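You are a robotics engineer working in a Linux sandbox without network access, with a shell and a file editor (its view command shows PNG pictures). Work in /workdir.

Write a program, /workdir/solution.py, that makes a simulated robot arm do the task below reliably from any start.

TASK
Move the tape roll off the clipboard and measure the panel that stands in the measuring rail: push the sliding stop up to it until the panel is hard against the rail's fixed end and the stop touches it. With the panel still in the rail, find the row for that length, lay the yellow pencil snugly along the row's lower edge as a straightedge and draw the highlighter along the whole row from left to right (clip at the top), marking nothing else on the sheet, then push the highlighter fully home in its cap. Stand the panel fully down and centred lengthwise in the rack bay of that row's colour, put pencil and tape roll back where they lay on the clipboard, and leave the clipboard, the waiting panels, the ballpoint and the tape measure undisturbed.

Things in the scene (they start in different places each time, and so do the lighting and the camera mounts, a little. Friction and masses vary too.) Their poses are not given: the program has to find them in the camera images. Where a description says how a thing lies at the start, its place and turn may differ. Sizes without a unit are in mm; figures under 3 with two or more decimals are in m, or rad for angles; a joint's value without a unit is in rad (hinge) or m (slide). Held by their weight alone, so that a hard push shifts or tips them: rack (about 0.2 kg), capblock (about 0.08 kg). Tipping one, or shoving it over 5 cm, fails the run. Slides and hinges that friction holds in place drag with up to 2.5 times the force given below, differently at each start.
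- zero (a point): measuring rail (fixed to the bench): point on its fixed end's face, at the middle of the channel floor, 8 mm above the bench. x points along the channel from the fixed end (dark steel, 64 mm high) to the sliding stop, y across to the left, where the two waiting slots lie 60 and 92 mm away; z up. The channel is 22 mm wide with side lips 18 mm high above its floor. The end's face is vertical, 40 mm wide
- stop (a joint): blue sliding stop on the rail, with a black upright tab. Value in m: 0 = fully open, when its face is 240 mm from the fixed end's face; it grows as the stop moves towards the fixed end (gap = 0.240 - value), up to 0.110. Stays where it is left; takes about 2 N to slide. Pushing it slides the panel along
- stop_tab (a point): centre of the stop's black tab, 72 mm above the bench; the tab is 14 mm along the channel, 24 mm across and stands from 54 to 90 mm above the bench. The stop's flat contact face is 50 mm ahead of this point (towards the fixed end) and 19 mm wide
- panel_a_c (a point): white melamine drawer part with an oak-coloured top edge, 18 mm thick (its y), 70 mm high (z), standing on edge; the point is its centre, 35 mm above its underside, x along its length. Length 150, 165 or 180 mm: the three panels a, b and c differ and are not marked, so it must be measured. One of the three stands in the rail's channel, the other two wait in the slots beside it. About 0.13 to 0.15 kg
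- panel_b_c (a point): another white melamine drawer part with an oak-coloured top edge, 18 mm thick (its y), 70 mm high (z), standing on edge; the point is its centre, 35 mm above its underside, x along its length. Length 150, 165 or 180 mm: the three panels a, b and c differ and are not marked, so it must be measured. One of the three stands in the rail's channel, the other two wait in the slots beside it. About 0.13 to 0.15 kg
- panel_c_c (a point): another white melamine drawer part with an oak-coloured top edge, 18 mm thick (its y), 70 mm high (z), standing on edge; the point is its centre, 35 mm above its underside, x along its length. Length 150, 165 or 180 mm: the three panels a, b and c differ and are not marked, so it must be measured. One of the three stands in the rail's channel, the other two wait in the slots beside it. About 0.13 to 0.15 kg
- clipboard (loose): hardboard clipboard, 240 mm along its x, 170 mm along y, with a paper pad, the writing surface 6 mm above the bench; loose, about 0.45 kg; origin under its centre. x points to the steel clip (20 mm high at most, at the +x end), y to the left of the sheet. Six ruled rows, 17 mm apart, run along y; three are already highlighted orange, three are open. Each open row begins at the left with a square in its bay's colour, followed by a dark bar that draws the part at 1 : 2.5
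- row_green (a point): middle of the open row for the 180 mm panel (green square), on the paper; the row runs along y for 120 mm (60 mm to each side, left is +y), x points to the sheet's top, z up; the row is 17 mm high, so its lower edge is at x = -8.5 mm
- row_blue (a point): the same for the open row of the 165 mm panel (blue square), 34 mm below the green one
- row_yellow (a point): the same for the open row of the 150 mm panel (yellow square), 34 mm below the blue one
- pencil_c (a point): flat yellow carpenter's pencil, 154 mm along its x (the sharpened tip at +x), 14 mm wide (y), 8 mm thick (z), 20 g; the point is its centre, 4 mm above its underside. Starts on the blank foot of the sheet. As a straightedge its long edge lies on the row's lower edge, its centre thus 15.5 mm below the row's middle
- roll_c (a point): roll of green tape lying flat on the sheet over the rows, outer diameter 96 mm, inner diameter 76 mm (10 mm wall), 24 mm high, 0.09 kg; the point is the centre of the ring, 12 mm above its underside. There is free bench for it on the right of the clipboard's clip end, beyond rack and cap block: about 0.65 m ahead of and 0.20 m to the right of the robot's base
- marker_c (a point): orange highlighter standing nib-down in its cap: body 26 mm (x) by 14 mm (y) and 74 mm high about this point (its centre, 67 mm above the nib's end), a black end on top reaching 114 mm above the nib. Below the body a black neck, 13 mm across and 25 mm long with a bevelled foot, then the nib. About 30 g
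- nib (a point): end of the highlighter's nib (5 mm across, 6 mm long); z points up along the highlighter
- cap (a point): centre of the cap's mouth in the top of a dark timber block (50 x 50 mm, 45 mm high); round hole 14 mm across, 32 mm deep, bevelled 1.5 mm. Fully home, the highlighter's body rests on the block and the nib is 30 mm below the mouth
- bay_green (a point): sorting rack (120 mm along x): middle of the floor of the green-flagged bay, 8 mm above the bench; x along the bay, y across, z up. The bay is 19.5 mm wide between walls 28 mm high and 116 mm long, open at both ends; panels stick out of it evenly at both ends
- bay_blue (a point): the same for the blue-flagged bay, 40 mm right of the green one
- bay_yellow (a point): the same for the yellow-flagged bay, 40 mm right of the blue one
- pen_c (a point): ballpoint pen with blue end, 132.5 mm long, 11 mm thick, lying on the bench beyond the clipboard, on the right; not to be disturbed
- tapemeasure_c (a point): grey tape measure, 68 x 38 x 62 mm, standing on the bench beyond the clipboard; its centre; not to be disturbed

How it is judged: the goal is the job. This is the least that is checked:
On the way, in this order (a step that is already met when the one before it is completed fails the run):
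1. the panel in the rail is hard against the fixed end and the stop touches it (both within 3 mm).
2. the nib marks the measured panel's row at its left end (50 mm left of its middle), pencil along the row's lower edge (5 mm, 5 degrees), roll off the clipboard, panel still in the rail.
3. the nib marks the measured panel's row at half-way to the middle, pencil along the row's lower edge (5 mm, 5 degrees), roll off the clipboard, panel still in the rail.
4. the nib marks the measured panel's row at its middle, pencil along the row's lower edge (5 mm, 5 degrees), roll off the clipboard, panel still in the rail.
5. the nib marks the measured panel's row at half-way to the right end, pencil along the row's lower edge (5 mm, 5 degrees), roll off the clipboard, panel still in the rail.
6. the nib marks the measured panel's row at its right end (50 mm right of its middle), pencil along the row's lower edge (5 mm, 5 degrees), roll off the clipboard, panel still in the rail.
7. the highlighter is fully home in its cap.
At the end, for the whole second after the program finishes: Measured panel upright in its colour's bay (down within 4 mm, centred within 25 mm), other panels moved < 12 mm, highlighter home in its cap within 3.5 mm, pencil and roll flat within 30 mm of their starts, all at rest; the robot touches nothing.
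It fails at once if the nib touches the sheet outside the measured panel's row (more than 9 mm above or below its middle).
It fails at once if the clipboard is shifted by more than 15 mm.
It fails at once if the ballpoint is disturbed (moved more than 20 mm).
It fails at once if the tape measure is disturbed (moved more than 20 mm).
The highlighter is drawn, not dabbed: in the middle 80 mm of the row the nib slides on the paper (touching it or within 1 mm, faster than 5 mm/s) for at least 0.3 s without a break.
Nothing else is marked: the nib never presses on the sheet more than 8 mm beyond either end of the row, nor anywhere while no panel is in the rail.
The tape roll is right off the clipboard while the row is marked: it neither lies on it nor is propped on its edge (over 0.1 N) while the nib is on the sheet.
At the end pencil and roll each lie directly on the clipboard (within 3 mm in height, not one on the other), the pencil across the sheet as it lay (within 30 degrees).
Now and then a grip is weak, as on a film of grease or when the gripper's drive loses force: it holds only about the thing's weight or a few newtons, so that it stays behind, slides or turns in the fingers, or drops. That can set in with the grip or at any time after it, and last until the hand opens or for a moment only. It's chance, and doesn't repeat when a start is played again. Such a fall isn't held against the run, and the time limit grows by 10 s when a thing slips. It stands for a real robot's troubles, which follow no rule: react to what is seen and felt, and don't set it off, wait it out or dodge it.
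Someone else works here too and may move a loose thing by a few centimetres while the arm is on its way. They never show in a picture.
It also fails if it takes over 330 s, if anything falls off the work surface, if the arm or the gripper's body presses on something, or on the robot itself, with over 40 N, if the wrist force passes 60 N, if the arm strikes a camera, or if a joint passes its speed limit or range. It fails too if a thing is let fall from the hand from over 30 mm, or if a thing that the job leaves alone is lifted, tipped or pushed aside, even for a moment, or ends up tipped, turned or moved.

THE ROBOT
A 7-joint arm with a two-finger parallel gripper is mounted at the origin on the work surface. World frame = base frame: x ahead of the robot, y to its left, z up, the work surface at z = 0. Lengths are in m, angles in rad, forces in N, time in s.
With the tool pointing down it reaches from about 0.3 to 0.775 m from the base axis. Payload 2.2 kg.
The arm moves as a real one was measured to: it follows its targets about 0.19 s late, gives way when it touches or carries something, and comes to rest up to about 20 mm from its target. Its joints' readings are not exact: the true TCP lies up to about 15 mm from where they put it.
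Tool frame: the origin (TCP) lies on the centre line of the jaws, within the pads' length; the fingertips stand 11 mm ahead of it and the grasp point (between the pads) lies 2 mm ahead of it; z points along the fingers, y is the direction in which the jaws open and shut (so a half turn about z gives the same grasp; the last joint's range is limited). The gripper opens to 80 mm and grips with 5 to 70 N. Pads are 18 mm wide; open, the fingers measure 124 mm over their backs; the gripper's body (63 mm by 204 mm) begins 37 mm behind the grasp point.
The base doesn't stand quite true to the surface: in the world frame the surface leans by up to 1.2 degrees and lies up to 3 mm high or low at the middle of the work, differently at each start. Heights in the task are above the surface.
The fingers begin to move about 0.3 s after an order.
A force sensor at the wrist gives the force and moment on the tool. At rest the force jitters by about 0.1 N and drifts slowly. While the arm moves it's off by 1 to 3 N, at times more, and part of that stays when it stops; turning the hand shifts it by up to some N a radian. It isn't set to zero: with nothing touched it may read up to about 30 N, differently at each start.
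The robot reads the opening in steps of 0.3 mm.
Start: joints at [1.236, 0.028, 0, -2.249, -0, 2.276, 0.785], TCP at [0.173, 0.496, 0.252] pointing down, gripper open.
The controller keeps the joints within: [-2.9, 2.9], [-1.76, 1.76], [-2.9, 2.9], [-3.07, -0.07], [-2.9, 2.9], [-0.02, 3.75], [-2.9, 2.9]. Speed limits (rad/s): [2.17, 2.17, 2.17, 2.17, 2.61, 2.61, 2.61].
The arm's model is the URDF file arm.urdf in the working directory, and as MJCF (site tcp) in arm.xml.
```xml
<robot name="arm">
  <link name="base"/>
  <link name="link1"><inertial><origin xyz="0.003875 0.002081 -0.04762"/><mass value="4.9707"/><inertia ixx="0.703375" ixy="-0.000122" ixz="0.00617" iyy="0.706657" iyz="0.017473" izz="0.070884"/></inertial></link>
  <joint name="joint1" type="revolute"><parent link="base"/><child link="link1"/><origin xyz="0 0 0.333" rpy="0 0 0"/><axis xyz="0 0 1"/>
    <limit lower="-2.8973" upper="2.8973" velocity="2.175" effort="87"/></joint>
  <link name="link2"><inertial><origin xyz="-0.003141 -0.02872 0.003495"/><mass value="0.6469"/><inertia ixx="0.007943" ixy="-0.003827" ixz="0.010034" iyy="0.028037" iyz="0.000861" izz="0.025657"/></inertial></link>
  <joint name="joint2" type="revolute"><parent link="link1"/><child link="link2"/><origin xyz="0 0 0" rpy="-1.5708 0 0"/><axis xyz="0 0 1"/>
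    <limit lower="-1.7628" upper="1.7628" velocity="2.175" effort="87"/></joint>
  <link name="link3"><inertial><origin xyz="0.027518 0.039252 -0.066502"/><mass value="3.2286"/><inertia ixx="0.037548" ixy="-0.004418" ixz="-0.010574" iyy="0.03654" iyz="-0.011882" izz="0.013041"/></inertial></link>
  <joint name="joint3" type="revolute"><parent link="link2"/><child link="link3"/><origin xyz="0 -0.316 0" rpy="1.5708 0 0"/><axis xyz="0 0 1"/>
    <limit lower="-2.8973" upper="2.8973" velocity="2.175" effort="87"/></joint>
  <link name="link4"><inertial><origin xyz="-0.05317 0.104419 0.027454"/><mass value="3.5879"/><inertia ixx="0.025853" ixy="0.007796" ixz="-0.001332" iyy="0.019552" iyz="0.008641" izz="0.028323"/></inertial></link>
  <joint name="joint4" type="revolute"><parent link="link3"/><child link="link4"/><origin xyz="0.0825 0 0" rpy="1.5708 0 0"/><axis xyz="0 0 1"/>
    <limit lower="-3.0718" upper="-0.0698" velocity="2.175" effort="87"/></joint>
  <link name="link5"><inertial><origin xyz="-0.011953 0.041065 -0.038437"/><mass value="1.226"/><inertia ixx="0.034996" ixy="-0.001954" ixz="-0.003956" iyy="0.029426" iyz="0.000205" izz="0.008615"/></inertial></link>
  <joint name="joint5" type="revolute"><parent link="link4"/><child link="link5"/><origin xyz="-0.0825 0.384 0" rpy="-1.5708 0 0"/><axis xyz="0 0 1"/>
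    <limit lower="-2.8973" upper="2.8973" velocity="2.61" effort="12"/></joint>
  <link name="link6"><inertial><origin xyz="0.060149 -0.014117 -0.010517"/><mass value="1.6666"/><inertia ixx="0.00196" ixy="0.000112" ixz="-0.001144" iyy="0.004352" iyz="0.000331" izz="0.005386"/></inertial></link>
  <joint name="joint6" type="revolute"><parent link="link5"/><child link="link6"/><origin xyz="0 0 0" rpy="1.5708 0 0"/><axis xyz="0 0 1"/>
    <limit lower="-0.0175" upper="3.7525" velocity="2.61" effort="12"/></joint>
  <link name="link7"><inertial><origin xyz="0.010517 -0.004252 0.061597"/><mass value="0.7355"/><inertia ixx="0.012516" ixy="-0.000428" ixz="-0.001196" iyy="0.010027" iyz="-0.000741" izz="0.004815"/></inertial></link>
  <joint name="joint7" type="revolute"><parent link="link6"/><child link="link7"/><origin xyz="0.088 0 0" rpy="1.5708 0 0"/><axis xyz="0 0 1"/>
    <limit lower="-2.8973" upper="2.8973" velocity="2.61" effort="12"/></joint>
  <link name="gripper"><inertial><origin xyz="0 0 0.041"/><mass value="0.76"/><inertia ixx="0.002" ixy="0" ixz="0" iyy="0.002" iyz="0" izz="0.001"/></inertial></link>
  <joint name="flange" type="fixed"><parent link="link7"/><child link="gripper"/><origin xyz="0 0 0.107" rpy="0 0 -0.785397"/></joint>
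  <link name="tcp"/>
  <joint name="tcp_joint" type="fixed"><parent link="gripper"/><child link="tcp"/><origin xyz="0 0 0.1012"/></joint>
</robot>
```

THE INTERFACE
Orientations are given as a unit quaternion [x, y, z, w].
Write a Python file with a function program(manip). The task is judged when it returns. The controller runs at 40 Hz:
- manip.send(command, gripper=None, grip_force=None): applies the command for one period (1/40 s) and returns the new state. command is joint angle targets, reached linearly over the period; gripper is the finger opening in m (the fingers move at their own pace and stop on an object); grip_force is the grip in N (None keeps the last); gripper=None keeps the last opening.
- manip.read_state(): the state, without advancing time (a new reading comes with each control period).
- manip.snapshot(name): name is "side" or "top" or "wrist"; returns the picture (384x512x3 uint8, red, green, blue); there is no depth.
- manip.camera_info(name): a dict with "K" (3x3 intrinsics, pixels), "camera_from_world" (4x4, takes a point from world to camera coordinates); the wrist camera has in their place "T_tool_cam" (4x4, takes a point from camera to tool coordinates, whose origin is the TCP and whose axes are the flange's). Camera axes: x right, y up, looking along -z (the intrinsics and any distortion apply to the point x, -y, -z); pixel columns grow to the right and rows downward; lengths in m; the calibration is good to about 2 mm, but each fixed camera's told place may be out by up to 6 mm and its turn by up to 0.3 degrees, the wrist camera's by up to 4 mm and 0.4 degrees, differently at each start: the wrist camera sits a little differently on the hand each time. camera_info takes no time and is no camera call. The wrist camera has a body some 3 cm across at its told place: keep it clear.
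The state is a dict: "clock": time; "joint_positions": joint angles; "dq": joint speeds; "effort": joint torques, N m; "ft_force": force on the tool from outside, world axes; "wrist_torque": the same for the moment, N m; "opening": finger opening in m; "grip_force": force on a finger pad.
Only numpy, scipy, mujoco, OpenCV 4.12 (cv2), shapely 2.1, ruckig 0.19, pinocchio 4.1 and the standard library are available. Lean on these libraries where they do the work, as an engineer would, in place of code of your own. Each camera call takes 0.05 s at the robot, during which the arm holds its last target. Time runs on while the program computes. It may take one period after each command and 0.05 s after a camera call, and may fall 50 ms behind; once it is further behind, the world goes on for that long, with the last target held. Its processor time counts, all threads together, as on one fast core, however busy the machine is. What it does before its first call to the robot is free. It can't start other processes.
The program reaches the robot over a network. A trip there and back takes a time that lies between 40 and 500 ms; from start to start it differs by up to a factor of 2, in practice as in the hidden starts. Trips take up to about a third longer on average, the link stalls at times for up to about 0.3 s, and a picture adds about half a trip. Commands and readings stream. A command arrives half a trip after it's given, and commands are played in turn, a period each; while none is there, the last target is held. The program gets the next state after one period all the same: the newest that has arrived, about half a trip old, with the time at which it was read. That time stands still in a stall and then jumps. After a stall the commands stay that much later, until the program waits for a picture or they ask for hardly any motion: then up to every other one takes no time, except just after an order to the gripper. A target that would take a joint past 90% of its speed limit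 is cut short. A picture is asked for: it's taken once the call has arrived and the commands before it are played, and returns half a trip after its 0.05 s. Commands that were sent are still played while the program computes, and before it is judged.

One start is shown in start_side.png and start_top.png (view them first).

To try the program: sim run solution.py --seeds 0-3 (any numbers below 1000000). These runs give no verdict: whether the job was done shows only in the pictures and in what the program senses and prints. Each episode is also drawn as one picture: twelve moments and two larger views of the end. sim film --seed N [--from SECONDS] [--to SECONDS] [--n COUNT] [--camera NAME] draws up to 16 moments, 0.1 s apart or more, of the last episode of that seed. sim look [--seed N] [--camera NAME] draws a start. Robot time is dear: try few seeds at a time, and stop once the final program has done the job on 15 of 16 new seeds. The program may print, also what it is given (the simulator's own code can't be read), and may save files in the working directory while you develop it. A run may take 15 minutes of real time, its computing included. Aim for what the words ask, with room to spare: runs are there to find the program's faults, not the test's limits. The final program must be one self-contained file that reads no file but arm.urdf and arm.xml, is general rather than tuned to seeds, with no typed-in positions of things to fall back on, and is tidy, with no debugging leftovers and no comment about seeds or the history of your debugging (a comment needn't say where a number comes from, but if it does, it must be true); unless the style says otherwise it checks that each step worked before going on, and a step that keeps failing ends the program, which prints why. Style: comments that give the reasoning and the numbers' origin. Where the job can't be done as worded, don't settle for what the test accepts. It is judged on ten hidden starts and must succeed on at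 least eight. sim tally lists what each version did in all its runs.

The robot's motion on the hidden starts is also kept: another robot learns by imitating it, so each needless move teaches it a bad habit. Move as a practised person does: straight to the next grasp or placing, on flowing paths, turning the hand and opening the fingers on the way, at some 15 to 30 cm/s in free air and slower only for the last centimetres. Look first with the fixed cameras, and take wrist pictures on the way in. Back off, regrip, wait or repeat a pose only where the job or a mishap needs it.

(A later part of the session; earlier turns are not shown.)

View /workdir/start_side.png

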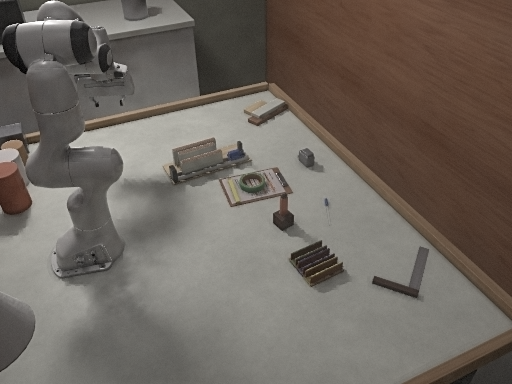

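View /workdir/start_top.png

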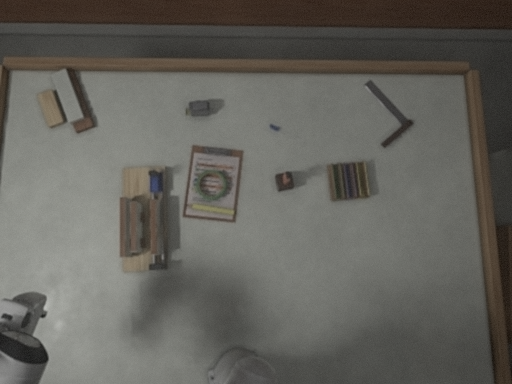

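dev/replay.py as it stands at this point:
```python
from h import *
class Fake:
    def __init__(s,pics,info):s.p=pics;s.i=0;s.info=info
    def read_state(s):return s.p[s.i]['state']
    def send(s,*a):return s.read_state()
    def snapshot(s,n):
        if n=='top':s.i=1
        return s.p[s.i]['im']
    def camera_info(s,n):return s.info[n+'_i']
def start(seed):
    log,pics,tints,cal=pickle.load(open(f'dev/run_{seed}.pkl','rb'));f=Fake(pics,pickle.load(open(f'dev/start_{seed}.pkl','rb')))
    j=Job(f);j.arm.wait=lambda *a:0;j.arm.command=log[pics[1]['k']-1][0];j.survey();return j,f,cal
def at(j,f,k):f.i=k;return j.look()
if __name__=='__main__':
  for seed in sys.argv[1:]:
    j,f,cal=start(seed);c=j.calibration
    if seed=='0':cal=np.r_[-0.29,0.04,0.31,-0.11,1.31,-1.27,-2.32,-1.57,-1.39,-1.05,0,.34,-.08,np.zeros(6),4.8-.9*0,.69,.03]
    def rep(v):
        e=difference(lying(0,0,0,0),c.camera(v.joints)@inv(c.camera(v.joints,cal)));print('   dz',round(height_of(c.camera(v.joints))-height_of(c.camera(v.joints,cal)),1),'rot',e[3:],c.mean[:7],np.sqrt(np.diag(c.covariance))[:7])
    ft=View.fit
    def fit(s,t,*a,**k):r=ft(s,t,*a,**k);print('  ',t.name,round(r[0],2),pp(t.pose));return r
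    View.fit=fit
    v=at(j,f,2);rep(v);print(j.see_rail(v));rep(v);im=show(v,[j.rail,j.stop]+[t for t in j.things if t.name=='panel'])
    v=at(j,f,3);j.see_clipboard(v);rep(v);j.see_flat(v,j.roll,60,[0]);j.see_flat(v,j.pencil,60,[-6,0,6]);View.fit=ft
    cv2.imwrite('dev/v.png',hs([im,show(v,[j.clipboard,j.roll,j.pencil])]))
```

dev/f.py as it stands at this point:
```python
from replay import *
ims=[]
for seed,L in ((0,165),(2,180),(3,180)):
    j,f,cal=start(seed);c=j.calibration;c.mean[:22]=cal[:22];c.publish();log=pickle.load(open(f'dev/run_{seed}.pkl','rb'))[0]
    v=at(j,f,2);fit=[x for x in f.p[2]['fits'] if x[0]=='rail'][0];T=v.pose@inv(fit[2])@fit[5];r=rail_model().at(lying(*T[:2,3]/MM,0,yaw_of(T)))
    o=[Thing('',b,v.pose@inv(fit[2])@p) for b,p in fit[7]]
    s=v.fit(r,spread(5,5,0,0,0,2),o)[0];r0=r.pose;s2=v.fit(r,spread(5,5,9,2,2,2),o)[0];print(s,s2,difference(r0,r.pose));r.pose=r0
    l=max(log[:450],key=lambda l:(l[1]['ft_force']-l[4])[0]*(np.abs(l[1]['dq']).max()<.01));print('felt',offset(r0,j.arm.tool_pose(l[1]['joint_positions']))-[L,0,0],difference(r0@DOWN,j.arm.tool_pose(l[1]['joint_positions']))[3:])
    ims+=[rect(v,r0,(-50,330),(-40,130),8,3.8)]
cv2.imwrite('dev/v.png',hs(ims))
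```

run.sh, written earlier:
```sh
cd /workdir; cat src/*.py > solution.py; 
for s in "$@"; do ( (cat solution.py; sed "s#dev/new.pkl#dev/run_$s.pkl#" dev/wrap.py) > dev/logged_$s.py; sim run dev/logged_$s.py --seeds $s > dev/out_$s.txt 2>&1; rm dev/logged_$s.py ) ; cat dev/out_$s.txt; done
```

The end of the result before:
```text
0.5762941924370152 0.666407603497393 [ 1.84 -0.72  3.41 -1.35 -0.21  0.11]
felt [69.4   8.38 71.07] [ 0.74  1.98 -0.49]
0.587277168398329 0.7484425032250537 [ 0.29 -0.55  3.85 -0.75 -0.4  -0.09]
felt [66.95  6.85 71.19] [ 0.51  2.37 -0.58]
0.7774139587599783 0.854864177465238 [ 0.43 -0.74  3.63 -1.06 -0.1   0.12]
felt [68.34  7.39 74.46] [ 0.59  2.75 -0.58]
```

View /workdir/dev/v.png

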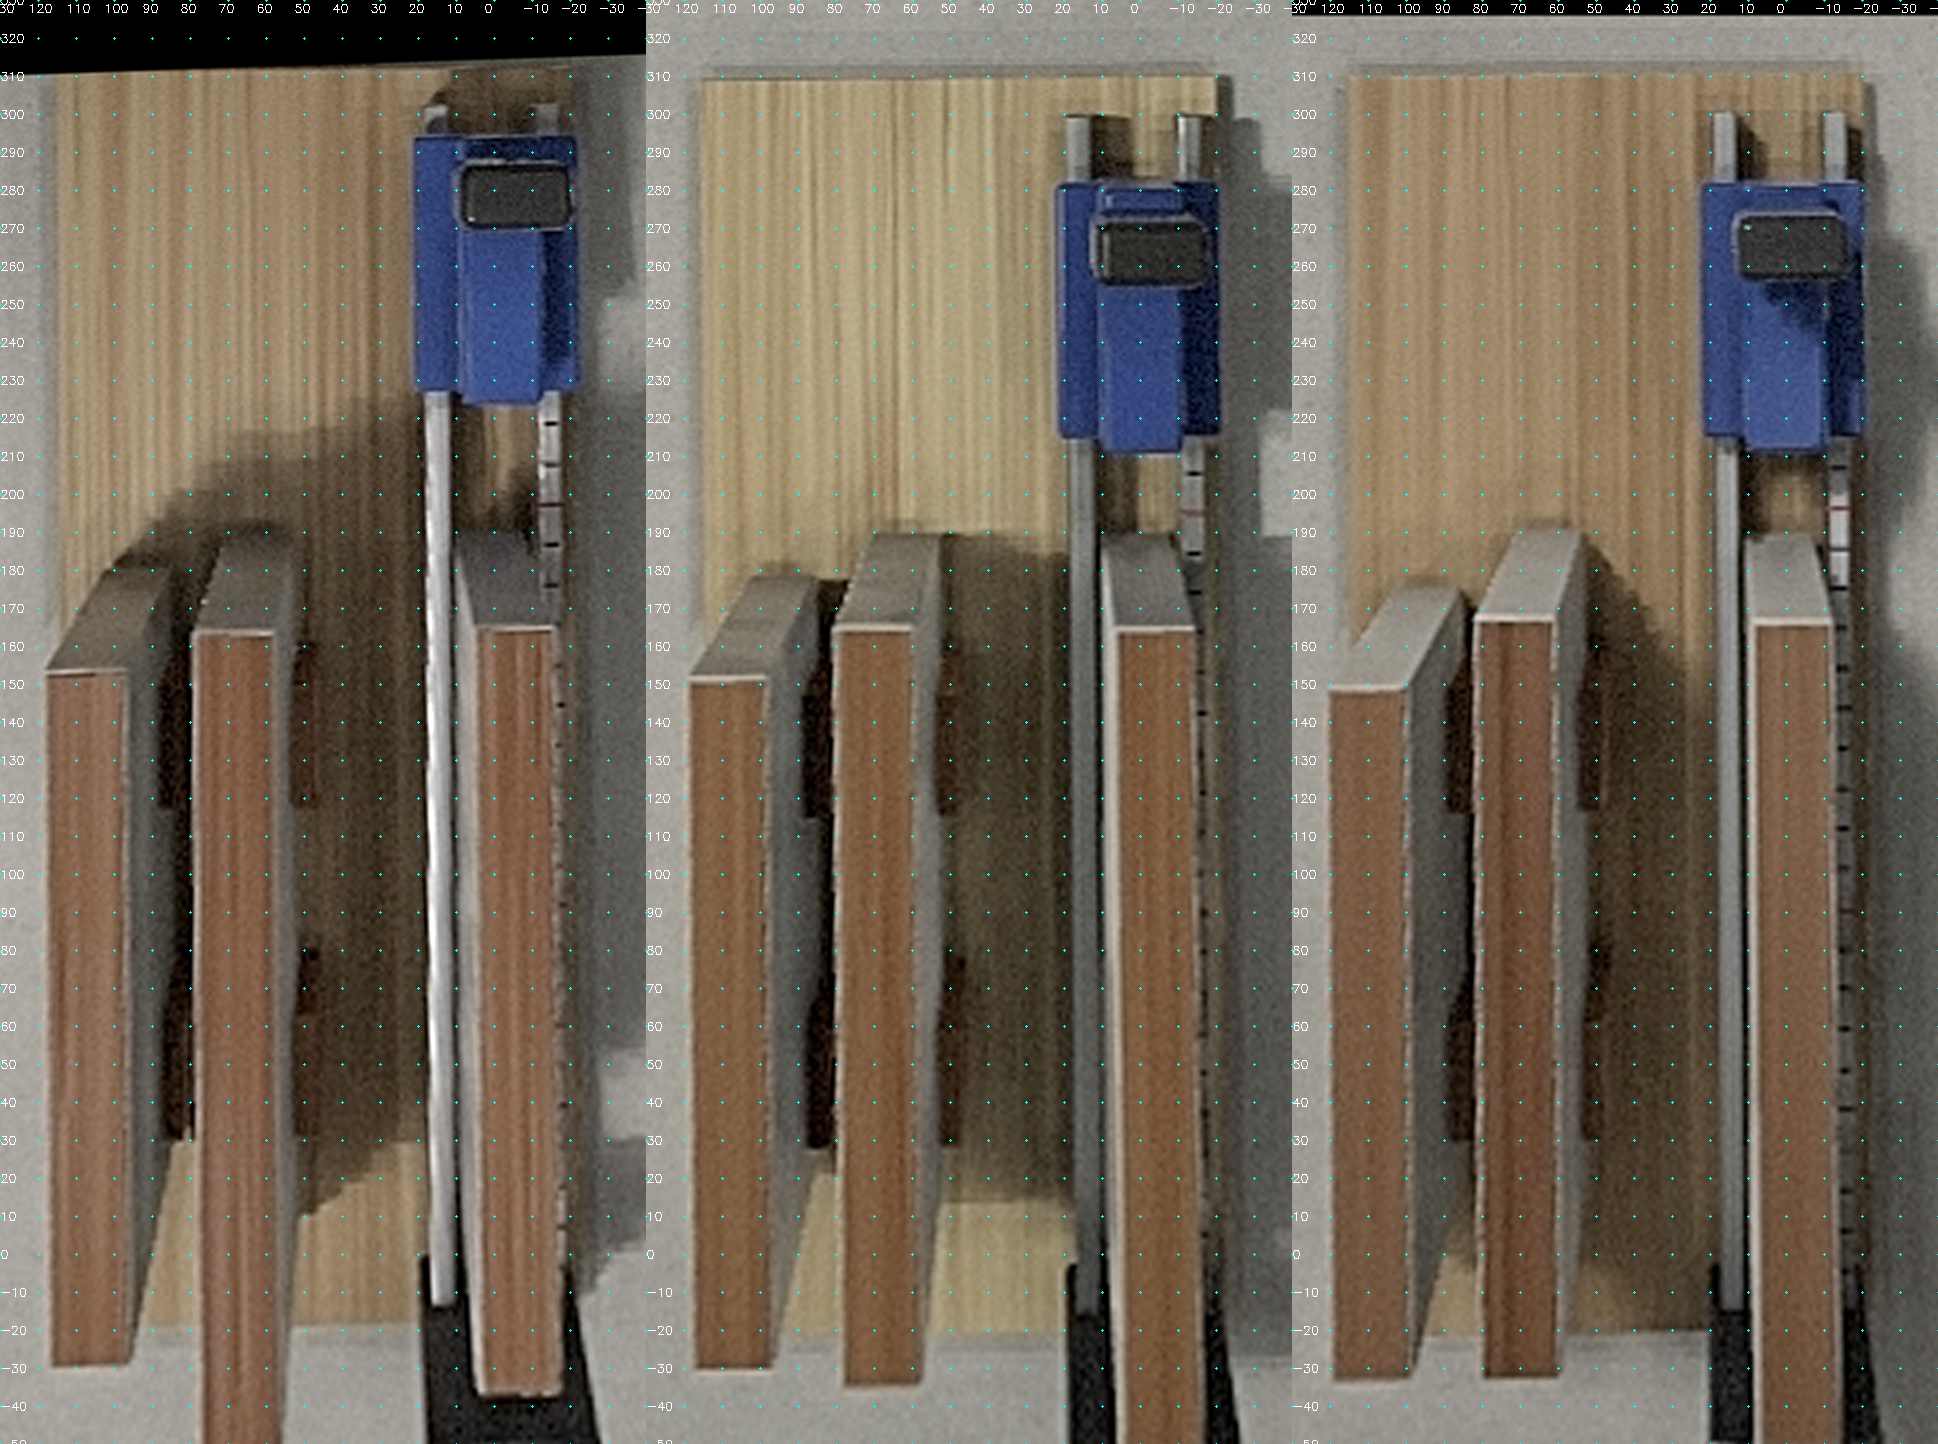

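```bash
cd /workdir; cat > dev/f.py <<'E'
from replay import *
from scipy.optimize import least_squares
data=[]
for seed,L in ((0,165),(2,180),(3,180)):
    j,f,cal=start(seed);c=j.calibration;c.mean[:22]=cal[:22];c.publish()
    v=at(j,f,2);fit=[x for x in f.p[2]['fits'] if x[0]=='rail'][0];mv=v.pose@inv(fit[2]);lv=lambda T,z:lying(*T[:2,3]/MM,z,yaw_of(T))
    ps=[Thing('',b,lv(mv@p,8)) for b,p in fit[7]]
    for p in ps:v.fit(p,spread(8,8,0,0,0,2),[],(10,6,3,2))
    r=rail_model().at(lv(mv@fit[5],0));v.fit(r,spread(5,5,0,0,0,2),ps);st=stop_model().at(r.pose@shift(222));v.search(st,20,[0],2);v.fit(st,spread(5,5,0,0,0,0),[r])
    k=[i for i,p in enumerate(f.p) if p['searches'] and p['searches'][0][0]=='panel'][0];v2=at(j,f,k);ft=f.p[k]['fits'][0];pp2=panel_model(L).at(lv(v2.pose@inv(ft[2])@ft[5],8));v2.fit(pp2,spread(5,5,0,0,0,2))
    print([difference(r.pose,p.pose)[[0,1,5]] for p in ps],'stop',offset(r.pose,st.pose),'pushed',difference(r.pose,pp2.pose)[[0,1,5]]-[L/2,0,0])
    for vv,o in ((v,ps+[st]),(v2,[pp2,*ps[1:]])):
        pt,n,ch,w=vv.visible_edges(r,o);px=vv.project(apply(r.pose,pt));d,s=vv.find_edges(px,n,ch,6);P=pt*1e3;out=[]
        for nm,m,ax in (('x0',(np.abs(P[:,0]+20)<.01),0),('x1',np.abs(P[:,0]-310)<.01,0),('y0',np.abs(P[:,1]+21.5)<.01,1),('y1',np.abs(P[:,1]-115.5)<.01,1),('e-14',np.abs(P[:,0]+14)<.01,0),('eL',np.abs(P[:,1]-19.7)<.01,1),('eR',np.abs(P[:,1]+19.7)<.01,1)):
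            g=((vv.project(apply(r.pose,pt+np.eye(3)[ax]*MM))-px)*n).sum(1);m=m&(s>.25)&(np.abs(g)>.3)
            if m.sum():out.append(f'{nm} {np.median((d/g)[m]):+.1f}({m.sum()})')
        print('   ',*out)
E
python3 dev/f.py
```

```text
[array([107.68,   0.79,   0.46]), array([98.69, 60.89,  0.45]), array([105.57,  93.36,   0.4 ])] stop [231.83   1.22  -0.  ] pushed [-10.22   0.9    0.49]
    x0 +1.4(7) x1 +1.6(10) y0 +6.2(25) y1 +0.2(21) e-14 -1.9(6) eL -0.1(2) eR +0.2(8)
    x0 +1.0(8) y0 -0.4(37) y1 -0.1(9) eL +0.4(9) eR +0.5(8)
[array([99.85,  0.36,  0.61]), array([107.31,  60.84,   0.52]), array([103.67,  93.3 ,   0.55])] stop [221.26   2.22   0.  ] pushed [-6.32  1.    0.48]
    x0 -1.4(7) x1 +0.3(19) y0 +6.9(23) y1 -0.0(21) e-14 -3.9(5) eL -0.1(2) eR +0.2(8)
    x0 -1.7(10) y0 +0.2(42) e-14 -4.2(4) eL +0.6(16) eR +1.1(15)
[array([100.  ,   0.74,   0.42]), array([107.88,  60.87,   0.36]), array([100.13,  93.34,   0.35])] stop [220.05   1.9   -0.  ] pushed [0.01 0.72 0.36]
    x0 -1.1(8) x1 +0.5(19) y0 -0.2(26) y1 -0.1(21) e-14 -3.3(5) eL +0.0(10) eR +0.4(7)
    x0 -0.6(10) y0 -0.3(36) e-14 -3.4(9) eL -0.0(15) eR +0.4(14)
/workdir/dev/f.py:16: RuntimeWarning: divide by zero encountered in divide
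  if m.sum():out.append(f'{nm} {np.median((d/g)[m]):+.1f}({m.sum()})')
```

```bash
cd /workdir && wc -l src/*.py && cat src/10_base.py src/20_arm.py
```

```bash
cd /workdir && cat src/30_vision.py src/40_models.py
```

```bash
cd /workdir && cat src/50_scene.py; cat dev/run.sh dev/wrap.py dev/replay.py dev/h.py dev/pics.py
```

```bash
cd /workdir && head -c 29000 src/60_job.py
```

```bash
cd /workdir && tail -c +29001 src/60_job.py; ls dev; cat dev/e.py
```

```text
   96 src/10_base.py
  229 src/20_arm.py
  262 src/30_vision.py
  140 src/40_models.py
  147 src/50_scene.py
  657 src/60_job.py
 1531 total
from collections import deque
from dataclasses import dataclass
from itertools import permutations

import cv2
import mujoco
import numpy as np
from scipy.linalg import block_diag
from scipy.ndimage import correlate1d
from scipy.spatial.transform import Rotation
from shapely import MultiPoint, Point

MM = 1e-3
DT = 1 / 40
GRAVITY = 9.81


class Failure(Exception):
    """A step that cannot be completed; the message says why."""


# ---------------------------------------------------------------- poses

def shift(x=0., y=0., z=0.):
    """4x4 translation, given in mm."""
    pose = np.eye(4)
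    pose[:3, 3] = np.array([x, y, z]) * MM
    return pose


def turn(x=0., y=0., z=0.):
    """4x4 rotation, given as a rotation vector in rad."""
    pose = np.eye(4)
    pose[:3, :3] = Rotation.from_rotvec([x, y, z]).as_matrix()
    return pose


DOWN = turn(x=np.pi)  # a thing's frame (z up) to a tool frame pointing down at it
inv = np.linalg.inv


def apply(pose, points):
    return points @ pose[:3, :3].T + pose[:3, 3]


def rotvec(pose):
    return Rotation.from_matrix(pose[:3, :3]).as_rotvec()


def nudge(delta):
    """4x4 pose from x, y, z in mm and a rotation vector in degrees."""
    return shift(*delta[:3]) @ turn(*np.radians(delta[3:]))


def difference(frame, pose):
    """The `nudge` that takes `frame` to `pose`."""
    relative = inv(frame) @ pose
    return np.r_[relative[:3, 3] / MM, np.degrees(rotvec(relative))]


def lying(x, y, z, yaw):
    """Level pose at x, y, z in mm, turned by `yaw` in rad."""
    return shift(x, y, z) @ turn(z=yaw)


def yaw_of(pose):
    return np.arctan2(pose[1, 0], pose[0, 0])


def tilt_of(pose):
    return np.arccos(np.clip(pose[2, 2], -1, 1))


def offset(frame, pose):
    """Where `pose` lies in `frame`, in mm."""
    return (inv(frame) @ pose)[:3, 3] / MM


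def raised(pose, height):
    """`pose` lifted by `height` mm."""
    return shift(z=height) @ pose


def height_of(pose):
    return pose[2, 3] / MM


def at_height(pose, height):
    """`pose` moved vertically to `height` mm above the bench."""
    return raised(pose, height - height_of(pose))


def apart(first, second):
    """Horizontal distance between two poses, in mm."""
    return np.linalg.norm(first[:2, 3] - second[:2, 3]) / MM


# ---------------------------------------------------------------- arm

@dataclass
class Via:
    """A waypoint of a path. The next leg sets in `blend` mm before it is reached."""
    pose: np.ndarray
    speed: float = 360.     # peak speed in mm/s; the mean is 53 % of it
    blend: float = 25.
    opening: float = None   # finger opening in mm, ordered as this leg begins


def smooth_step(phase):
    phase = np.clip(phase, 0, 1)
    return phase ** 3 * (10 - 15 * phase + 6 * phase ** 2)


class Arm:
    """Makes the soft arm follow Cartesian paths to about a millimetre.

    The arm is a spring and damper per joint plus one at the hand, working against dry joint
    friction. Each command is therefore the wanted joint position plus the spring deflection
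    that pays for friction, damping, inertia and load. Being feed-forward, this does not mind
    the network's delay, and the arm stays soft in contact (about 0.6 N per mm).
    """

    # Fitted to the torques logged in a free flight (residual about 0.05 N m).
    JOINT_SPRING = np.array([41., 32., 52., 26., 35.7, 26.8, 10.8])
    JOINT_DAMPER = np.array([4.9, 6.2, 3.5, 5.4, 2.5, 2.6, 1.12])
    HAND_SPRING = np.repeat([372., 13.6], 3)
    HAND_DAMPER = np.repeat([31.4, 1.7], 3)
    SPRING_POINT = -0.098   # along the tool's z
    FRICTION = np.array([.89, 1.2, .7, .91, .83, .73, .52])
    BIAS = np.array([-.27, -.44, .37, .81, -.12, -.09, 0.])
    SHOULDER_SAG = 0.048    # share of its gravity load that joint 2 does not carry by itself

    def __init__(self, manip):
        self.manip = manip
        self.model = mujoco.MjModel.from_xml_path("arm.xml")
        self.data = mujoco.MjData(self.model)
        self.gravity = np.array([0, 0, -GRAVITY])
        self.base, self.joint_offsets = np.eye(4), np.zeros(7)
        self.state = manip.read_state()
        self.q = np.array(self.state["joint_positions"])
        self.dq = np.zeros(7)
        self.command = self.q.copy()
        self.target = self.tool_pose(self.q)
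        self.heading = np.zeros(7)      # each joint's last direction of travel
        self.lean = np.zeros(7)         # the same, ramped so that commands don't jump
        self.turned_at = self.q.copy()
        self.payload = 0.               # kg
        self.press = 0.                 # N, downwards
        self.pressing = 0.              # the same, ramped
        self.order = (None, None)
        self.recent = deque([self.state], maxlen=12)
        self.force_zero = np.array(self.state["ft_force"])

    # -- model

    def kinematics(self, q):
        self.data.qpos[:] = q
        mujoco.mj_kinematics(self.model, self.data)
        mujoco.mj_comPos(self.model, self.data)
        pose, jac = np.eye(4), np.zeros((6, 7))
        pose[:3, :3] = self.data.site_xmat[0].reshape(3, 3)
        pose[:3, 3] = self.data.site_xpos[0]
        mujoco.mj_jacSite(self.model, self.data, jac[:3], jac[3:], 0)
        return pose, jac

    def tool_pose(self, q):
        """Calibrated pose of the tool over the bench for the joint readings `q`."""
        return self.base @ self.kinematics(q + self.joint_offsets)[0]

    def calibrate(self, base, joint_offsets):
        """Take on a better calibration, without moving."""
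        self.base, self.joint_offsets = base, joint_offsets
        self.target = self.tool_pose(self.q)

    def rigid_torque(self, q, gravity, speed=0, acceleration=0):
        self.kinematics(q)
        self.model.opt.gravity[:] = gravity
        self.data.qvel[:], self.data.qacc[:] = speed, acceleration
        mujoco.mj_comVel(self.model, self.data)
        torque = np.zeros(7)
        mujoco.mj_rne(self.model, self.data, 1, torque)
        return torque

    def impedance(self, q):
        pose, jac = self.kinematics(q)
        jac[:3] += np.cross(jac[3:].T, pose[:3, 2] * self.SPRING_POINT).T
        return (np.diag(self.JOINT_SPRING) + jac.T * self.HAND_SPRING @ jac,
                np.diag(self.JOINT_DAMPER) + jac.T * self.HAND_DAMPER @ jac)

    def load_torque(self, q):
        """The load that the arm's own gravity compensation leaves to the springs."""
        torque = self.kinematics(q)[1][2] * (self.payload * GRAVITY - self.pressing)
        torque[1] += self.SHOULDER_SAG * self.rigid_torque(q, self.gravity)[1]
        return torque

    def solve(self, pose, q):
        """Inverse kinematics. Joint 3 is the spare one: it stays where friction holds it."""
        q, pose = q.copy(), inv(self.base) @ pose
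        q[2] += 0.2 * (self.state["joint_positions"][2] - q[2])
        moving = [0, 1, 3, 4, 5, 6]
        for _ in range(2):
            now, jac = self.kinematics(q + self.joint_offsets)
            error = np.r_[pose[:3, 3] - now[:3, 3], rotvec(pose @ inv(now))]
            jac = jac[:, moving]
            q[moving] += np.linalg.solve(jac.T @ jac + 1e-5 * np.eye(6), jac.T @ error)
        limits = self.model.jnt_range
        return np.clip(q, limits[:, 0] + 0.1, limits[:, 1] - 0.1)

    # -- readings

    @property
    def pose(self):
        return self.tool_pose(self.state["joint_positions"])

    @property
    def opening(self):
        return self.state["opening"] / MM

    def force(self, samples=4):
        """Outside force on the tool since `tare`, in world axes."""
        return np.mean([s["ft_force"] for s in list(self.recent)[-samples:]], 0) - self.force_zero

    def tare(self):
        self.force_zero = self.force_zero + self.force(8)

    def resting_residual(self):
        """Measured less modelled torque; near zero once the last command shows in the readings."""
        q = self.state["joint_positions"]
        spring, damper = self.impedance(q)
        return (self.state["effort"] - self.rigid_torque(q, self.gravity)
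                - spring @ (self.command - q) + damper @ self.state["dq"])

    def find_vertical(self):
        """The bench is level and the base is not: the holding torques tell which way is up."""
        q = self.state["joint_positions"]
        response = np.array([self.rigid_torque(q, g) for g in np.eye(3)[:2]]).T
        self.gravity[:2] += np.linalg.lstsq(response, self.resting_residual(), rcond=None)[0]
        return -self.gravity / np.linalg.norm(self.gravity)

    # -- motion

    def step(self, target=None):
        """One control period towards `target` (default: stay)."""
        if target is not None:
            self.target = target
        q = self.solve(self.target, self.q)
        dq = (q - self.q) / DT
        acceleration = np.clip((dq - self.dq) / DT, -6, 6)
        self.q, self.dq = q, dq

        travel = q - self.turned_at
        onward = (travel * self.heading > 0) | (np.abs(travel) > 2e-4)
        self.heading[onward] = np.sign(travel[onward])
        self.turned_at[onward] = q[onward]
        self.heading[2] = 0
        self.lean += np.clip(self.heading - self.lean, -0.4, 0.4)

        spring, damper = self.impedance(q)
        self.pressing += np.clip(self.press - self.pressing, -0.5, 0.5)
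        torque = (self.BIAS + self.lean * self.FRICTION + damper @ dq
                  + self.rigid_torque(q, 0, dq, 0.9 * acceleration) + self.load_torque(q))
        wanted = q + np.linalg.solve(spring, torque)
        self.command = self.command + np.clip(wanted - self.command, -1.7 * DT, 1.7 * DT)

        self.state = self.manip.send(self.command, *self.order)
        self.order = (None, None)
        self.recent.append(self.state)

    def fingers(self, opening, force=None):
        """Order an opening in mm; it goes out with the next command."""
        self.order = (opening * MM, force)

    def wait(self, seconds, until=None):
        for _ in range(round(seconds / DT)):
            self.step()
            if until and until():
                return True
        return False

    def move(self, *path, until=None):
        """Flow through the waypoints on overlapping minimum-jerk legs.

        Returns True if `until` ended the move early.
        """
        legs, before, begin = [], self.target, 0.
        phases = np.linspace(0, 1, 101)
        for via in path:
            travel = via.pose[:3, 3] - before[:3, 3]
            rotation = rotvec(via.pose @ inv(before))
            length, angle = np.linalg.norm(travel) / MM, np.linalg.norm(rotation)
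            # Minimum jerk peaks at 1.875 d/T and 5.77 d/T^2; keep to 0.9 m/s^2 and 1.4 rad/s.
            duration = max(1.875 * length / via.speed, np.sqrt(5.77 * length / 900),
                           1.875 * angle / 1.4, np.sqrt(5.77 * angle / 4), 0.25)
            legs.append((begin, duration, travel, rotation, via.opening))
            handover = np.interp(1 - min(via.blend / max(length, 1e-3), 0.5), smooth_step(phases), phases)
            before, begin = via.pose, begin + handover * duration
        start, end = self.target, max(leg[0] + leg[1] for leg in legs)
        clock, pace, stopping = 0., 1., False
        while clock < end and pace > 0:
            pose, previous, clock = start.copy(), clock, clock + pace * DT
            for begin, duration, travel, rotation, opening in legs:
                if opening is not None and previous <= begin < clock:
                    self.fingers(opening)
                part = smooth_step((clock - begin) / duration)
                pose[:3, 3] += part * travel
                pose[:3, :3] = Rotation.from_rotvec(part * rotation).as_matrix() @ pose[:3, :3]
            self.step(pose)
            stopping = stopping or bool(until and until())
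            pace -= 0.125 * stopping  # brake along the path within 0.2 s
        return stopping

    def rest(self):
        """Wait until the readings, which trail the commands by a trip, show the arm at rest."""
        def settled():
            return (self.pressing == self.press and np.abs(self.resting_residual()).max() < 0.3
                    and all(np.abs(s["dq"]).max() < 0.01 for s in list(self.recent)[-3:]))
        self.wait(0.15)
        self.wait(1.5, settled)

    def snapshot(self, camera):
        picture = self.manip.snapshot(camera)
        self.state = self.manip.read_state()
        self.recent.append(self.state)
        return picture
```

```text

# ---------------------------------------------------------------- vision

BENCH = np.array([135., 133., 126.])  # pictures are balanced so that the lit bench has this colour
GREY_AXIS = BENCH / np.linalg.norm(BENCH)


def split_colour(colours):
    """Brightness, and the hue that is left over."""
    brightness = colours @ GREY_AXIS
    return brightness, colours - brightness[..., None] * GREY_AXIS


def block(x, y, z, top, side=None, yaw=0., weight=1.):
    """One coloured box of a model, from its extents in mm (turned by `yaw` about the model's z).

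    `weight` is the say its edges have in a fit; a box of weight 0 only colours and hides things.
    """
    low, high = np.array([x, y, z]).T * MM
    return np.r_[low, high, yaw, weight, top, top if side is None else side]


class Thing:
    """A model made of boxes, and its pose over the bench."""

    def __init__(self, name, blocks, pose=None):
        self.name, self.blocks = name, blocks
        self.pose = np.eye(4) if pose is None else pose
        rows = np.array(blocks)
        self.low, self.high, self.weights = rows[:, :3], rows[:, 3:6], rows[:, 7]
        self.top, self.side = rows[:, 8:11], rows[:, 11:14]
        self.axes = Rotation.from_euler("z", rows[:, 6:7]).as_matrix()
        bits = (np.arange(8)[:, None] >> np.arange(3)) & 1
        corners = np.where(bits, self.high[:, None], self.low[:, None])
        self.corners = corners @ self.axes.transpose(0, 2, 1)

    def at(self, pose):
        return Thing(self.name, self.blocks, pose)

    def points(self):
        return apply(self.pose, self.corners.reshape(-1, 3))

    def footprint(self):
        """Outline on the bench, in mm."""
        return MultiPoint(self.points()[:, :2] / MM).convex_hull

    def heights(self):
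        """Lowest and highest point, in mm."""
        z = self.points()[:, 2] / MM
        return z.min(), z.max()

    def edge_samples(self, spacing):
        """Points along the boxes' edges, with the edges' directions and weights."""
        samples = []
        pairs = [(i, i + bit) for bit in (1, 2, 4) for i in range(8) if not i & bit]
        for corners, weight in zip(self.corners, self.weights):
            is_flat = corners[4, 2] - corners[0, 2] < 0.5 * MM
            for i, j in pairs:
                edge = corners[j] - corners[i]
                length = np.sqrt(edge @ edge)
                if weight and length > 4 * MM and not (is_flat and i < 4):
                    count = max(2, round(length / spacing))
                    points = corners[i] + np.arange(1, count + 1)[:, None] / (count + 1) * edge
                    samples.append(np.hstack([points, np.full((count, 4), [*edge / length, weight])]))
        samples = np.vstack(samples)
        return samples[:, :3], samples[:, 3:6], samples[:, 6]

    def hit(self, origin, rays):
        """Depth and colour where rays first meet the model (depth inf for a miss)."""
        start = apply(inv(self.pose), origin) @ self.axes
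        rays = (self.pose[:3, :3] @ self.axes).transpose(2, 0, 1).astype(np.float32) @ rays.T.astype(np.float32)
        first, second = (np.float32(side - start).T[..., None] / (rays + 1e-9) for side in (self.low, self.high))
        near = np.minimum(first, second)
        enter, leave = near.max(0), np.maximum(first, second).min(0)
        depth = np.where((enter < leave) & (enter > 0), enter, np.inf)
        which, each = depth.argmin(0), np.arange(depth.shape[1])
        on_top = near[2, which, each] == enter[which, each]
        return depth[which, each], np.where(on_top[:, None], self.top[which], self.side[which])


def contrast_to_bench(colours):
    """Brightness and two hue channels, zero for the bench. Hue, which shadows spare, counts most."""
    red, green, blue = np.moveaxis(np.log((colours + 15) / (BENCH + 15)), -1, 0)
    return np.float32(np.stack([(red + green + blue) / 6, 2 * (red - green), red + green - 2 * blue], -1))


class View:
    """A colour-balanced picture with its camera (x right, y down, z ahead)."""

    def __init__(self, image, tint, intrinsics, pose):
        image = np.float32(image / tint)
        self.image = np.float32(image * BENCH / np.percentile(image[::4, ::4].min(2), 75))
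        self.intrinsics, self.pose = intrinsics, pose
        self.blind = np.zeros(image.shape[:2], np.uint8)  # pixels hidden by the fingers
        self.joints = None                                # arm pose, for wrist pictures

    def project(self, points):
        pixels = apply(inv(self.pose), points) @ self.intrinsics.T
        return pixels[:, :2] / np.maximum(pixels[:, 2:], 0.01)

    def sees(self, pixels, blind=None):
        blind = self.blind if blind is None else blind
        inside = np.all((pixels >= 3) & (pixels < np.array(blind.shape[::-1]) - 3), 1)
        column, row = np.where(inside[:, None], pixels, 0).astype(int).T
        return inside & (blind[row, column] == 0)

    def covered(self, things):
        """The blind pixels together with those that `things` cover."""
        mask = np.zeros_like(self.blind)
        for thing in things:
            for corners in self.project(thing.points()).reshape(-1, 8, 2):
                cv2.fillConvexPoly(mask, cv2.convexHull(np.int32(corners)), 1)
        return cv2.dilate(mask, np.ones((5, 5))) | self.blind

    def colours_at(self, points, shape, blur=0.):
        """The picture resampled at a grid of points in space."""
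        image = cv2.GaussianBlur(self.image, (0, 0), blur) if blur else self.image
        grid = np.float32(self.project(points)).reshape(*shape, 2)
        return cv2.remap(image, grid, None, cv2.INTER_LINEAR, borderMode=cv2.BORDER_REPLICATE)

    def render(self, things, pixels):
        """Depth and colour that the models predict at `pixels`; bare bench has depth inf."""
        rays = np.c_[pixels, np.ones(len(pixels))] @ (self.pose[:3, :3] @ inv(self.intrinsics)).T
        depth, colour = np.full(len(rays), np.inf), np.tile(BENCH, (len(rays), 1))
        for thing in things:
            its_depth, its_colour = thing.hit(self.pose[:3, 3], rays)
            nearer = its_depth < depth
            depth[nearer], colour[nearer] = its_depth[nearer], its_colour[nearer]
        return depth, colour

    # -- coarse search

    def search(self, thing, span, turns, cell, hidden_by=(), reach=np.inf):
        """Slide the model's looks over the picture, both laid out flat in cells of `cell` mm.

        Covers +-`span` mm in x and y and the `turns` (degrees) about the present pose, up to `reach`
        mm from the base. Moves the thing to the best match and returns its likeness (1 is perfect).
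        """
        low, high = thing.heights()
        level = low + 0.6 * (high - low)
        outline = np.array(thing.footprint().exterior.coords)
        centre = (outline.min(0) + outline.max(0)) / 2
        pivot = shift(*centre, level)
        half = int((np.linalg.norm(outline - centre, axis=1).max() + 0.3 * (high - low) + 8) / cell)
        slack = np.int32(np.broadcast_to(span, 2) / cell)

        def grid(nx, ny):
            x, y = np.mgrid[-nx:nx + 1, -ny:ny + 1] * cell * MM
            return apply(pivot, np.c_[x.ravel(), y.ravel(), np.zeros(x.size)]), x.shape

        points, shape = grid(*(half + slack))
        cell_pixels = cell * MM * self.intrinsics[0, 0] / np.linalg.norm(pivot[:3, 3] - self.pose[:3, 3])
        valid = np.float32(self.sees(self.project(points), self.covered(hidden_by))).reshape(shape)
        picture = contrast_to_bench(self.colours_at(points, shape, 0.6 * cell_pixels)) * valid[..., None]
        power = np.sum(picture ** 2, 2)

        points, shape = grid(half, half)
        depth, colour = self.render([thing], self.project(points))
        looks = contrast_to_bench(cv2.GaussianBlur(colour.reshape(*shape, 3), (0, 0), 0.7))
        area = cv2.dilate(np.float32(np.isfinite(depth)).reshape(shape), np.ones((5, 5)))

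        def correlate(image, template):
            return cv2.matchTemplate(image, template, cv2.TM_CCORR)

        points, places = grid(*slack)
        allowed = (np.linalg.norm(points[:, :2], axis=1) < reach * MM).reshape(places)
        best = (-1, thing.pose)
        for angle in turns:
            rotation = cv2.getRotationMatrix2D((half, half), float(angle), 1)
            template, inside = (cv2.warpAffine(a, rotation, shape) for a in (looks, area))
            own = np.sum(template ** 2, 2)
            # The added shares keep a faint or barely visible patch from passing as a match.
            likeness = 1.1 * allowed * correlate(picture, template) / np.sqrt(
                (correlate(power, inside) + 0.1 * own.sum()) * (correlate(valid, own) + 0.1 * own.sum()))
            index = np.unravel_index(likeness.argmax(), likeness.shape)
            if likeness[index] > best[0]:
                move = lying(*(np.array(index) - slack) * cell, 0, np.radians(angle))
                best = (likeness[index], pivot @ move @ inv(pivot) @ thing.pose)
        thing.pose = best[1]
        return best[0]

    # -- fine fit

    def visible_edges(self, thing, others):
        """Edge samples that show: points, normals in the picture, colour change across, weights."""
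        distance = np.linalg.norm(thing.pose[:3, 3] - self.pose[:3, 3])
        points, directions, weights = thing.edge_samples(max(2 * MM, distance / 70))
        keep = self.sees(self.project(apply(thing.pose, points)))
        points, directions, weights = points[keep], directions[keep], weights[keep]
        placed = apply(thing.pose, points)
        pixels = self.project(placed)
        along = self.project(apply(thing.pose, points + directions * MM)) - pixels
        length = np.linalg.norm(along, axis=1) + 1e-9
        normals = along[:, ::-1] * [1, -1] / length[:, None]
        steps = np.array([-0.05, 0.05, -0.7, 0.7])[:, None, None]
        depth, colour = self.render([thing, *others], (pixels + steps * normals).reshape(-1, 2))
        depth, colour = depth.reshape(4, -1), colour.reshape(4, -1, 3)
        shows = np.abs(depth[:2] - apply(inv(self.pose), placed)[:, 2]).min(0) < 1.5 * MM
        # Two edges within a pixel of each other cannot be told apart.
        alone = np.abs(colour[:2] - colour[2:]).max((0, 2)) < 40
        change = colour[1] - colour[0]
        # Samples crowd together on an edge that points at the camera.
        weights = weights * np.minimum(1, length * distance / MM / self.intrinsics[0, 0])
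        keep = shows & alone & (np.linalg.norm(split_colour(change)[1], axis=1) + 0.3 * np.abs(change @ GREY_AXIS) > 17)
        return points[keep], normals[keep], change[keep], weights[keep]

    def find_edges(self, pixels, normals, change, reach):
        """Distance in pixels along each normal to the best matching edge, and its strength (1 as expected)."""
        steps = np.arange(-reach - 4, reach + 4.1, 0.5)
        profile = 0
        for aside in (-1.5, 0, 1.5):
            grid = (pixels + aside * normals[:, ::-1] * [1, -1])[:, None] + steps[:, None] * normals[:, None]
            profile = profile + cv2.remap(self.image, np.float32(grid), None, cv2.INTER_LINEAR,
                                          borderMode=cv2.BORDER_REPLICATE) / 3
        # The cameras blur hue over several pixels but keep brightness sharp, while shadows make
        # brightness edges of their own. So hue picks the edge and brightness pins it down.
        (brightness, hue), (brightness_change, hue_change) = split_colour(profile), split_colour(change)
        sharp = correlate1d(brightness, [-.5, -.5, 0, .5, .5])
        broad = correlate1d(np.einsum("nkc,nc->nk", hue, hue_change), np.sign(np.arange(-7, 8)) / 6)
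        match = broad * (1 + np.minimum(np.abs(sharp) / 150, 0.4)) + 0.1 * sharp * brightness_change[:, None]
        match = match[:, 7:-7] / (np.sum(hue_change ** 2, 1) + 0.1 * brightness_change ** 2)[:, None]
        steps = steps[7:-7]
        best = 1 + (match * np.exp(-0.5 * (steps / (reach + 2)) ** 2))[:, 1:-1].argmax(1)
        before, peak, after = (match[np.arange(len(best)), best + k] for k in (-1, 0, 1))
        fraction = np.clip(0.5 * (before - after) / np.minimum(before - 2 * peak + after, -1e-6), -1, 1)
        return steps[best] + 0.5 * fraction, peak

    def fit(self, thing, prior, others=(), reaches=(6, 3.5, 2)):
        """Refine `thing.pose` on the picture's edges, searching `reaches` pixels in turn.

        `prior` is the covariance of the `nudge` to be found. Returns the share of the
        model's edges that were found, and the information matrix they give on the pose.
        """
        start, x, stiffness = thing.pose, np.zeros(6), inv(prior)
        for reach in reaches:
            points, normals, change, weights = self.visible_edges(thing, others)
            if len(points) < 10:
                return 0., np.zeros((6, 6))
            pixels = self.project(apply(thing.pose, points))
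            distance, strength = self.find_edges(pixels, normals, change, reach)
            found = np.sum(pixels * normals, 1) + distance
            trust = np.clip(2.5 * strength - 0.25, 0, 1)

            def residual(x):
                return np.sum(self.project(apply(start @ nudge(x), points)) * normals, 1) - found

            slopes = np.array([residual(x + step) - residual(x - step) for step in 0.01 * np.eye(6)]).T / 0.02
            for width in (reach, reach / 2, reach / 3):
                errors = residual(x)
                say = weights * trust / (1 + (errors / width) ** 2)
                information = slopes.T * say @ slopes
                x = x - np.linalg.solve(information + stiffness, slopes.T @ (say * errors) + stiffness @ x)
            thing.pose = start @ nudge(x)
        return np.average((trust > 0.3) & (np.abs(residual(x)) < 1.5), weights=weights), information


def spread(x, y, z, roll, pitch, yaw, pivot=(0, 0, 0)):
    """Covariance of a `nudge` from standard deviations in mm and degrees; turns are about `pivot`."""
    lever = np.eye(6)
    lever[:3, 3:] = np.radians(np.cross(pivot, np.eye(3)).T)
    return lever @ np.diag(np.square([x, y, z, roll, pitch, yaw]) + 1e-4) @ lever.T


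# ---------------------------------------------------------------- models
# Sizes come from the task's description or were measured in wrist pictures; colours are typical
# picture values. Unless noted, a model's origin is the middle of its underside.

WHITE, BLACK, GREY, STEEL = (160, 158, 154), (28, 27, 25), (98, 100, 98), (105, 105, 106)
GREEN, BLUE, YELLOW, ORANGE = (52, 112, 60), (45, 62, 125), (150, 138, 62), (150, 85, 45)
HARDBOARD, OAK, PINE, WALNUT = (118, 76, 52), (140, 96, 70), (135, 110, 75), (50, 33, 26)
MELAMINE = (118, 115, 108)

PAPER = 6                            # height of the writing surface
FLOOR = 8                            # height of the rail's channel floor and of the bays' floors
SLOTS = (0, 60, 92)                  # channel and waiting slots, across the rail
ROW_X = {180: 38, 165: 4, 150: -30}  # middle of each panel's row on the clipboard
BAY_Y = {180: 40, 165: 0, 150: -40}  # middle of each panel's bay in the rack
COLOUR_NAME = {180: "green", 165: "blue", 150: "yellow"}


def coat(height):
    """Extent in z of print or paint, too thin to show a side."""
    return height, height + 0.002


def clipboard_model():
    def printed(x, height, y, colour):
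        return block((x - height / 2, x + height / 2), y, coat(PAPER), colour)

    blocks = [block((-120, 120), (-85, 85), (0, 3), HARDBOARD, weight=0.2),
              block((-111.7, 93.6), (-75, 75), (3, PAPER), WHITE, weight=0.5),
              block((95, 117), (-45, 45), (3, 12), STEEL, weight=0),
              block((95, 99), (-32, 32), (16, 20), STEEL, weight=0)]
    for (length, x), colour in zip(ROW_X.items(), (GREEN, BLUE, YELLOW)):
        blocks += [printed(x, 9, (53, 62), colour), printed(x, 3.3, (48 - length / 2.5, 48), BLACK),
                   printed(x + 17, 9, (53.5, 62), GREY), printed(x + 17, 9, (-60.2, 53.5), ORANGE)]
    blocks += [printed(x, 3, (end, 60), GREY) for x, end in ((74, 10), (-56, -30), (-63, 0))]
    return Thing("clipboard", blocks)


def pencil_model():
    """Fitted by its yellow barrel, whose middle is 10 mm behind the pencil's."""
    return Thing("pencil", [block((-77, 57), (-7, 7), (0, 8), YELLOW, (125, 113, 48)),
                            block((57, 71), (-4.5, 4.5), (1, 7), (155, 120, 95), weight=0),
                            block((71, 77), (-1.6, 1.6), (2.8, 5.2), BLACK, weight=0)])


def roll_model():
    blocks = []
    for yaw in np.arange(20) * np.pi / 10:
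        blocks += [block((39.7, 47.3), (-7.5, 7.5), (0, 24), GREEN, yaw=yaw),
                   block((37.7, 39.7), (-6.3, 6.3), (0, 24), OAK, HARDBOARD, yaw=yaw, weight=0)]
    return Thing("tape roll", blocks)


def loaded_clipboard_model():
    """The clipboard with a roll over its rows and a pencil on its foot: enough to find it by."""
    ring = [block((32, 54), (-14, 14), (PAPER, 30), (100, 125, 100), yaw=yaw) for yaw in np.arange(12) * np.pi / 6]
    pencil = block((-96, -80), (-70, 70), (PAPER, 14), YELLOW)
    return Thing("clipboard", [*clipboard_model().blocks, *ring, pencil])


def panel_model(length):
    """The oak strip stops just short of the white faces, which outlines it sharply."""
    half = length / 2
    return Thing("panel", [block((-half, half), (-9, 9), (0, 70), (150, 146, 138), MELAMINE, weight=0),
                           block((0.9 - half, half - 0.9), (-8.25, 8.25), coat(70), OAK)])


def rail_model():
    """Origin on the bench, under the middle of the fixed end's face."""
    lips = [block((0, 304), y, (FLOOR, 26), (165, 163, 160), GREY, weight=0) for y in ((11, 16), (-16, -11))]
    return Thing("rail", [block((-20, 310), (-21.5, 115.5), (0, FLOOR), PINE, weight=0.5),
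                          block((-14, 0), (-19.7, 19.7), (FLOOR, 64), (50, 50, 50), BLACK), *lips])


def stop_model():
    """Origin on the bench, under the middle of the contact face."""
    return Thing("stop", [block((0, 64), (-9.5, 9.5), (9, 48), BLUE),
                          block((0, 62), (-20, 20), (27, 32), BLUE),
                          block((43.3, 56.7), (-11.7, 11.7), (48, 90), (40, 40, 38))])


def loaded_rail_model():
    """The rail with a stop and panels of middling size and place: enough to find it by."""
    panels = [block((22, 187), (y - 9, y + 9), (FLOOR, 78), OAK, MELAMINE, weight=0) for y in SLOTS]
    stop = block((230, 292), (-20, 20), (27, 45), BLUE, weight=0)
    return Thing("rail", [*rail_model().blocks, *panels, stop])


def rack_model():
    """The painted stripes on the wall tops are its most exact marks."""
    wood, shade = (135, 100, 72), (92, 62, 42)
    blocks = [block((-60, 60), (-61, 61), (0, FLOOR), (112, 80, 56), weight=0.2)]
    stripes = ((78, 135, 78), (80, 92, 160), (190, 175, 88))
    floors = ((36, 72, 38), (36, 46, 92), (105, 96, 44))
    for y, stripe, floor in zip(BAY_Y.values(), stripes, floors):
        blocks.append(block((-55, 55), (y - 9, y + 9), coat(FLOOR), floor, weight=0.3))
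        for side in (-1, 1):
            wall, paint = (sorted(y + side * np.array(across)) for across in ((9.75, 15), (11.75, 14.45)))
            blocks += [block((-58, 58), wall, (FLOOR, 35), wood, shade, weight=0),
                       block((-56, 56), paint, coat(35.9), stripe)]
    return Thing("rack", blocks)


def cap_block_model():
    return Thing("cap block", [block((-24.85, 24.85), (-24.85, 24.85), (0, 45), WALNUT, (36, 25, 20)),
                               block((-13, 13), (-13, 13), coat(45), (32, 32, 32), weight=0)])


def highlighter_model():
    """Origin at the nib's end. Rounded corners make it look a little slimmer than it is."""
    return Thing("highlighter", [block((-12.3, 12.3), (-6.6, 6.6), (30, 104), (135, 72, 40)),
                                 block((-10.3, 10.3), (-5, 5), (104, 114), (40, 40, 40)),
                                 block((-5.5, 5.5), (-5.5, 5.5), (6, 30), BLACK, weight=0),
                                 block((-2.2, 2.2), (-2.2, 2.2), (0, 6), ORANGE, weight=0)])


def capped_highlighter_model():
    """The two together, as the top camera sees them."""
    body = block((-13, 13), (-7, 7), (45, 119), (135, 72, 40), weight=0)
    end = block((-10, 10), (-5, 5), (119, 129), (40, 40, 40), weight=0)
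    return Thing("cap block", [*cap_block_model().blocks, body, end])


def tape_measure_model():
    return Thing("tape measure", [block((-34, 34), (-19, 19), (0, 62), (72, 73, 74), (55, 56, 56))])


def pen_end_model():
    """Only the ballpoint's blue end stands out from the bench."""
    return Thing("ballpoint", [block((-5.5, 5.5), (-15, 15), (0, 11), (50, 60, 110))])


def fingers_model(opening):
    """In the tool frame."""
    blocks = []
    for side in (-1, 1):
        tip, shank = (sorted(side * (opening / 2 + np.array(across))) for across in ((0, 15), (0, 27)))
        blocks += [block((-8, 7.5), tip, (-8, 10), BLACK), block((-11, 11), shank, (-30, -6), GREY)]
    return Thing("fingers", blocks)
```

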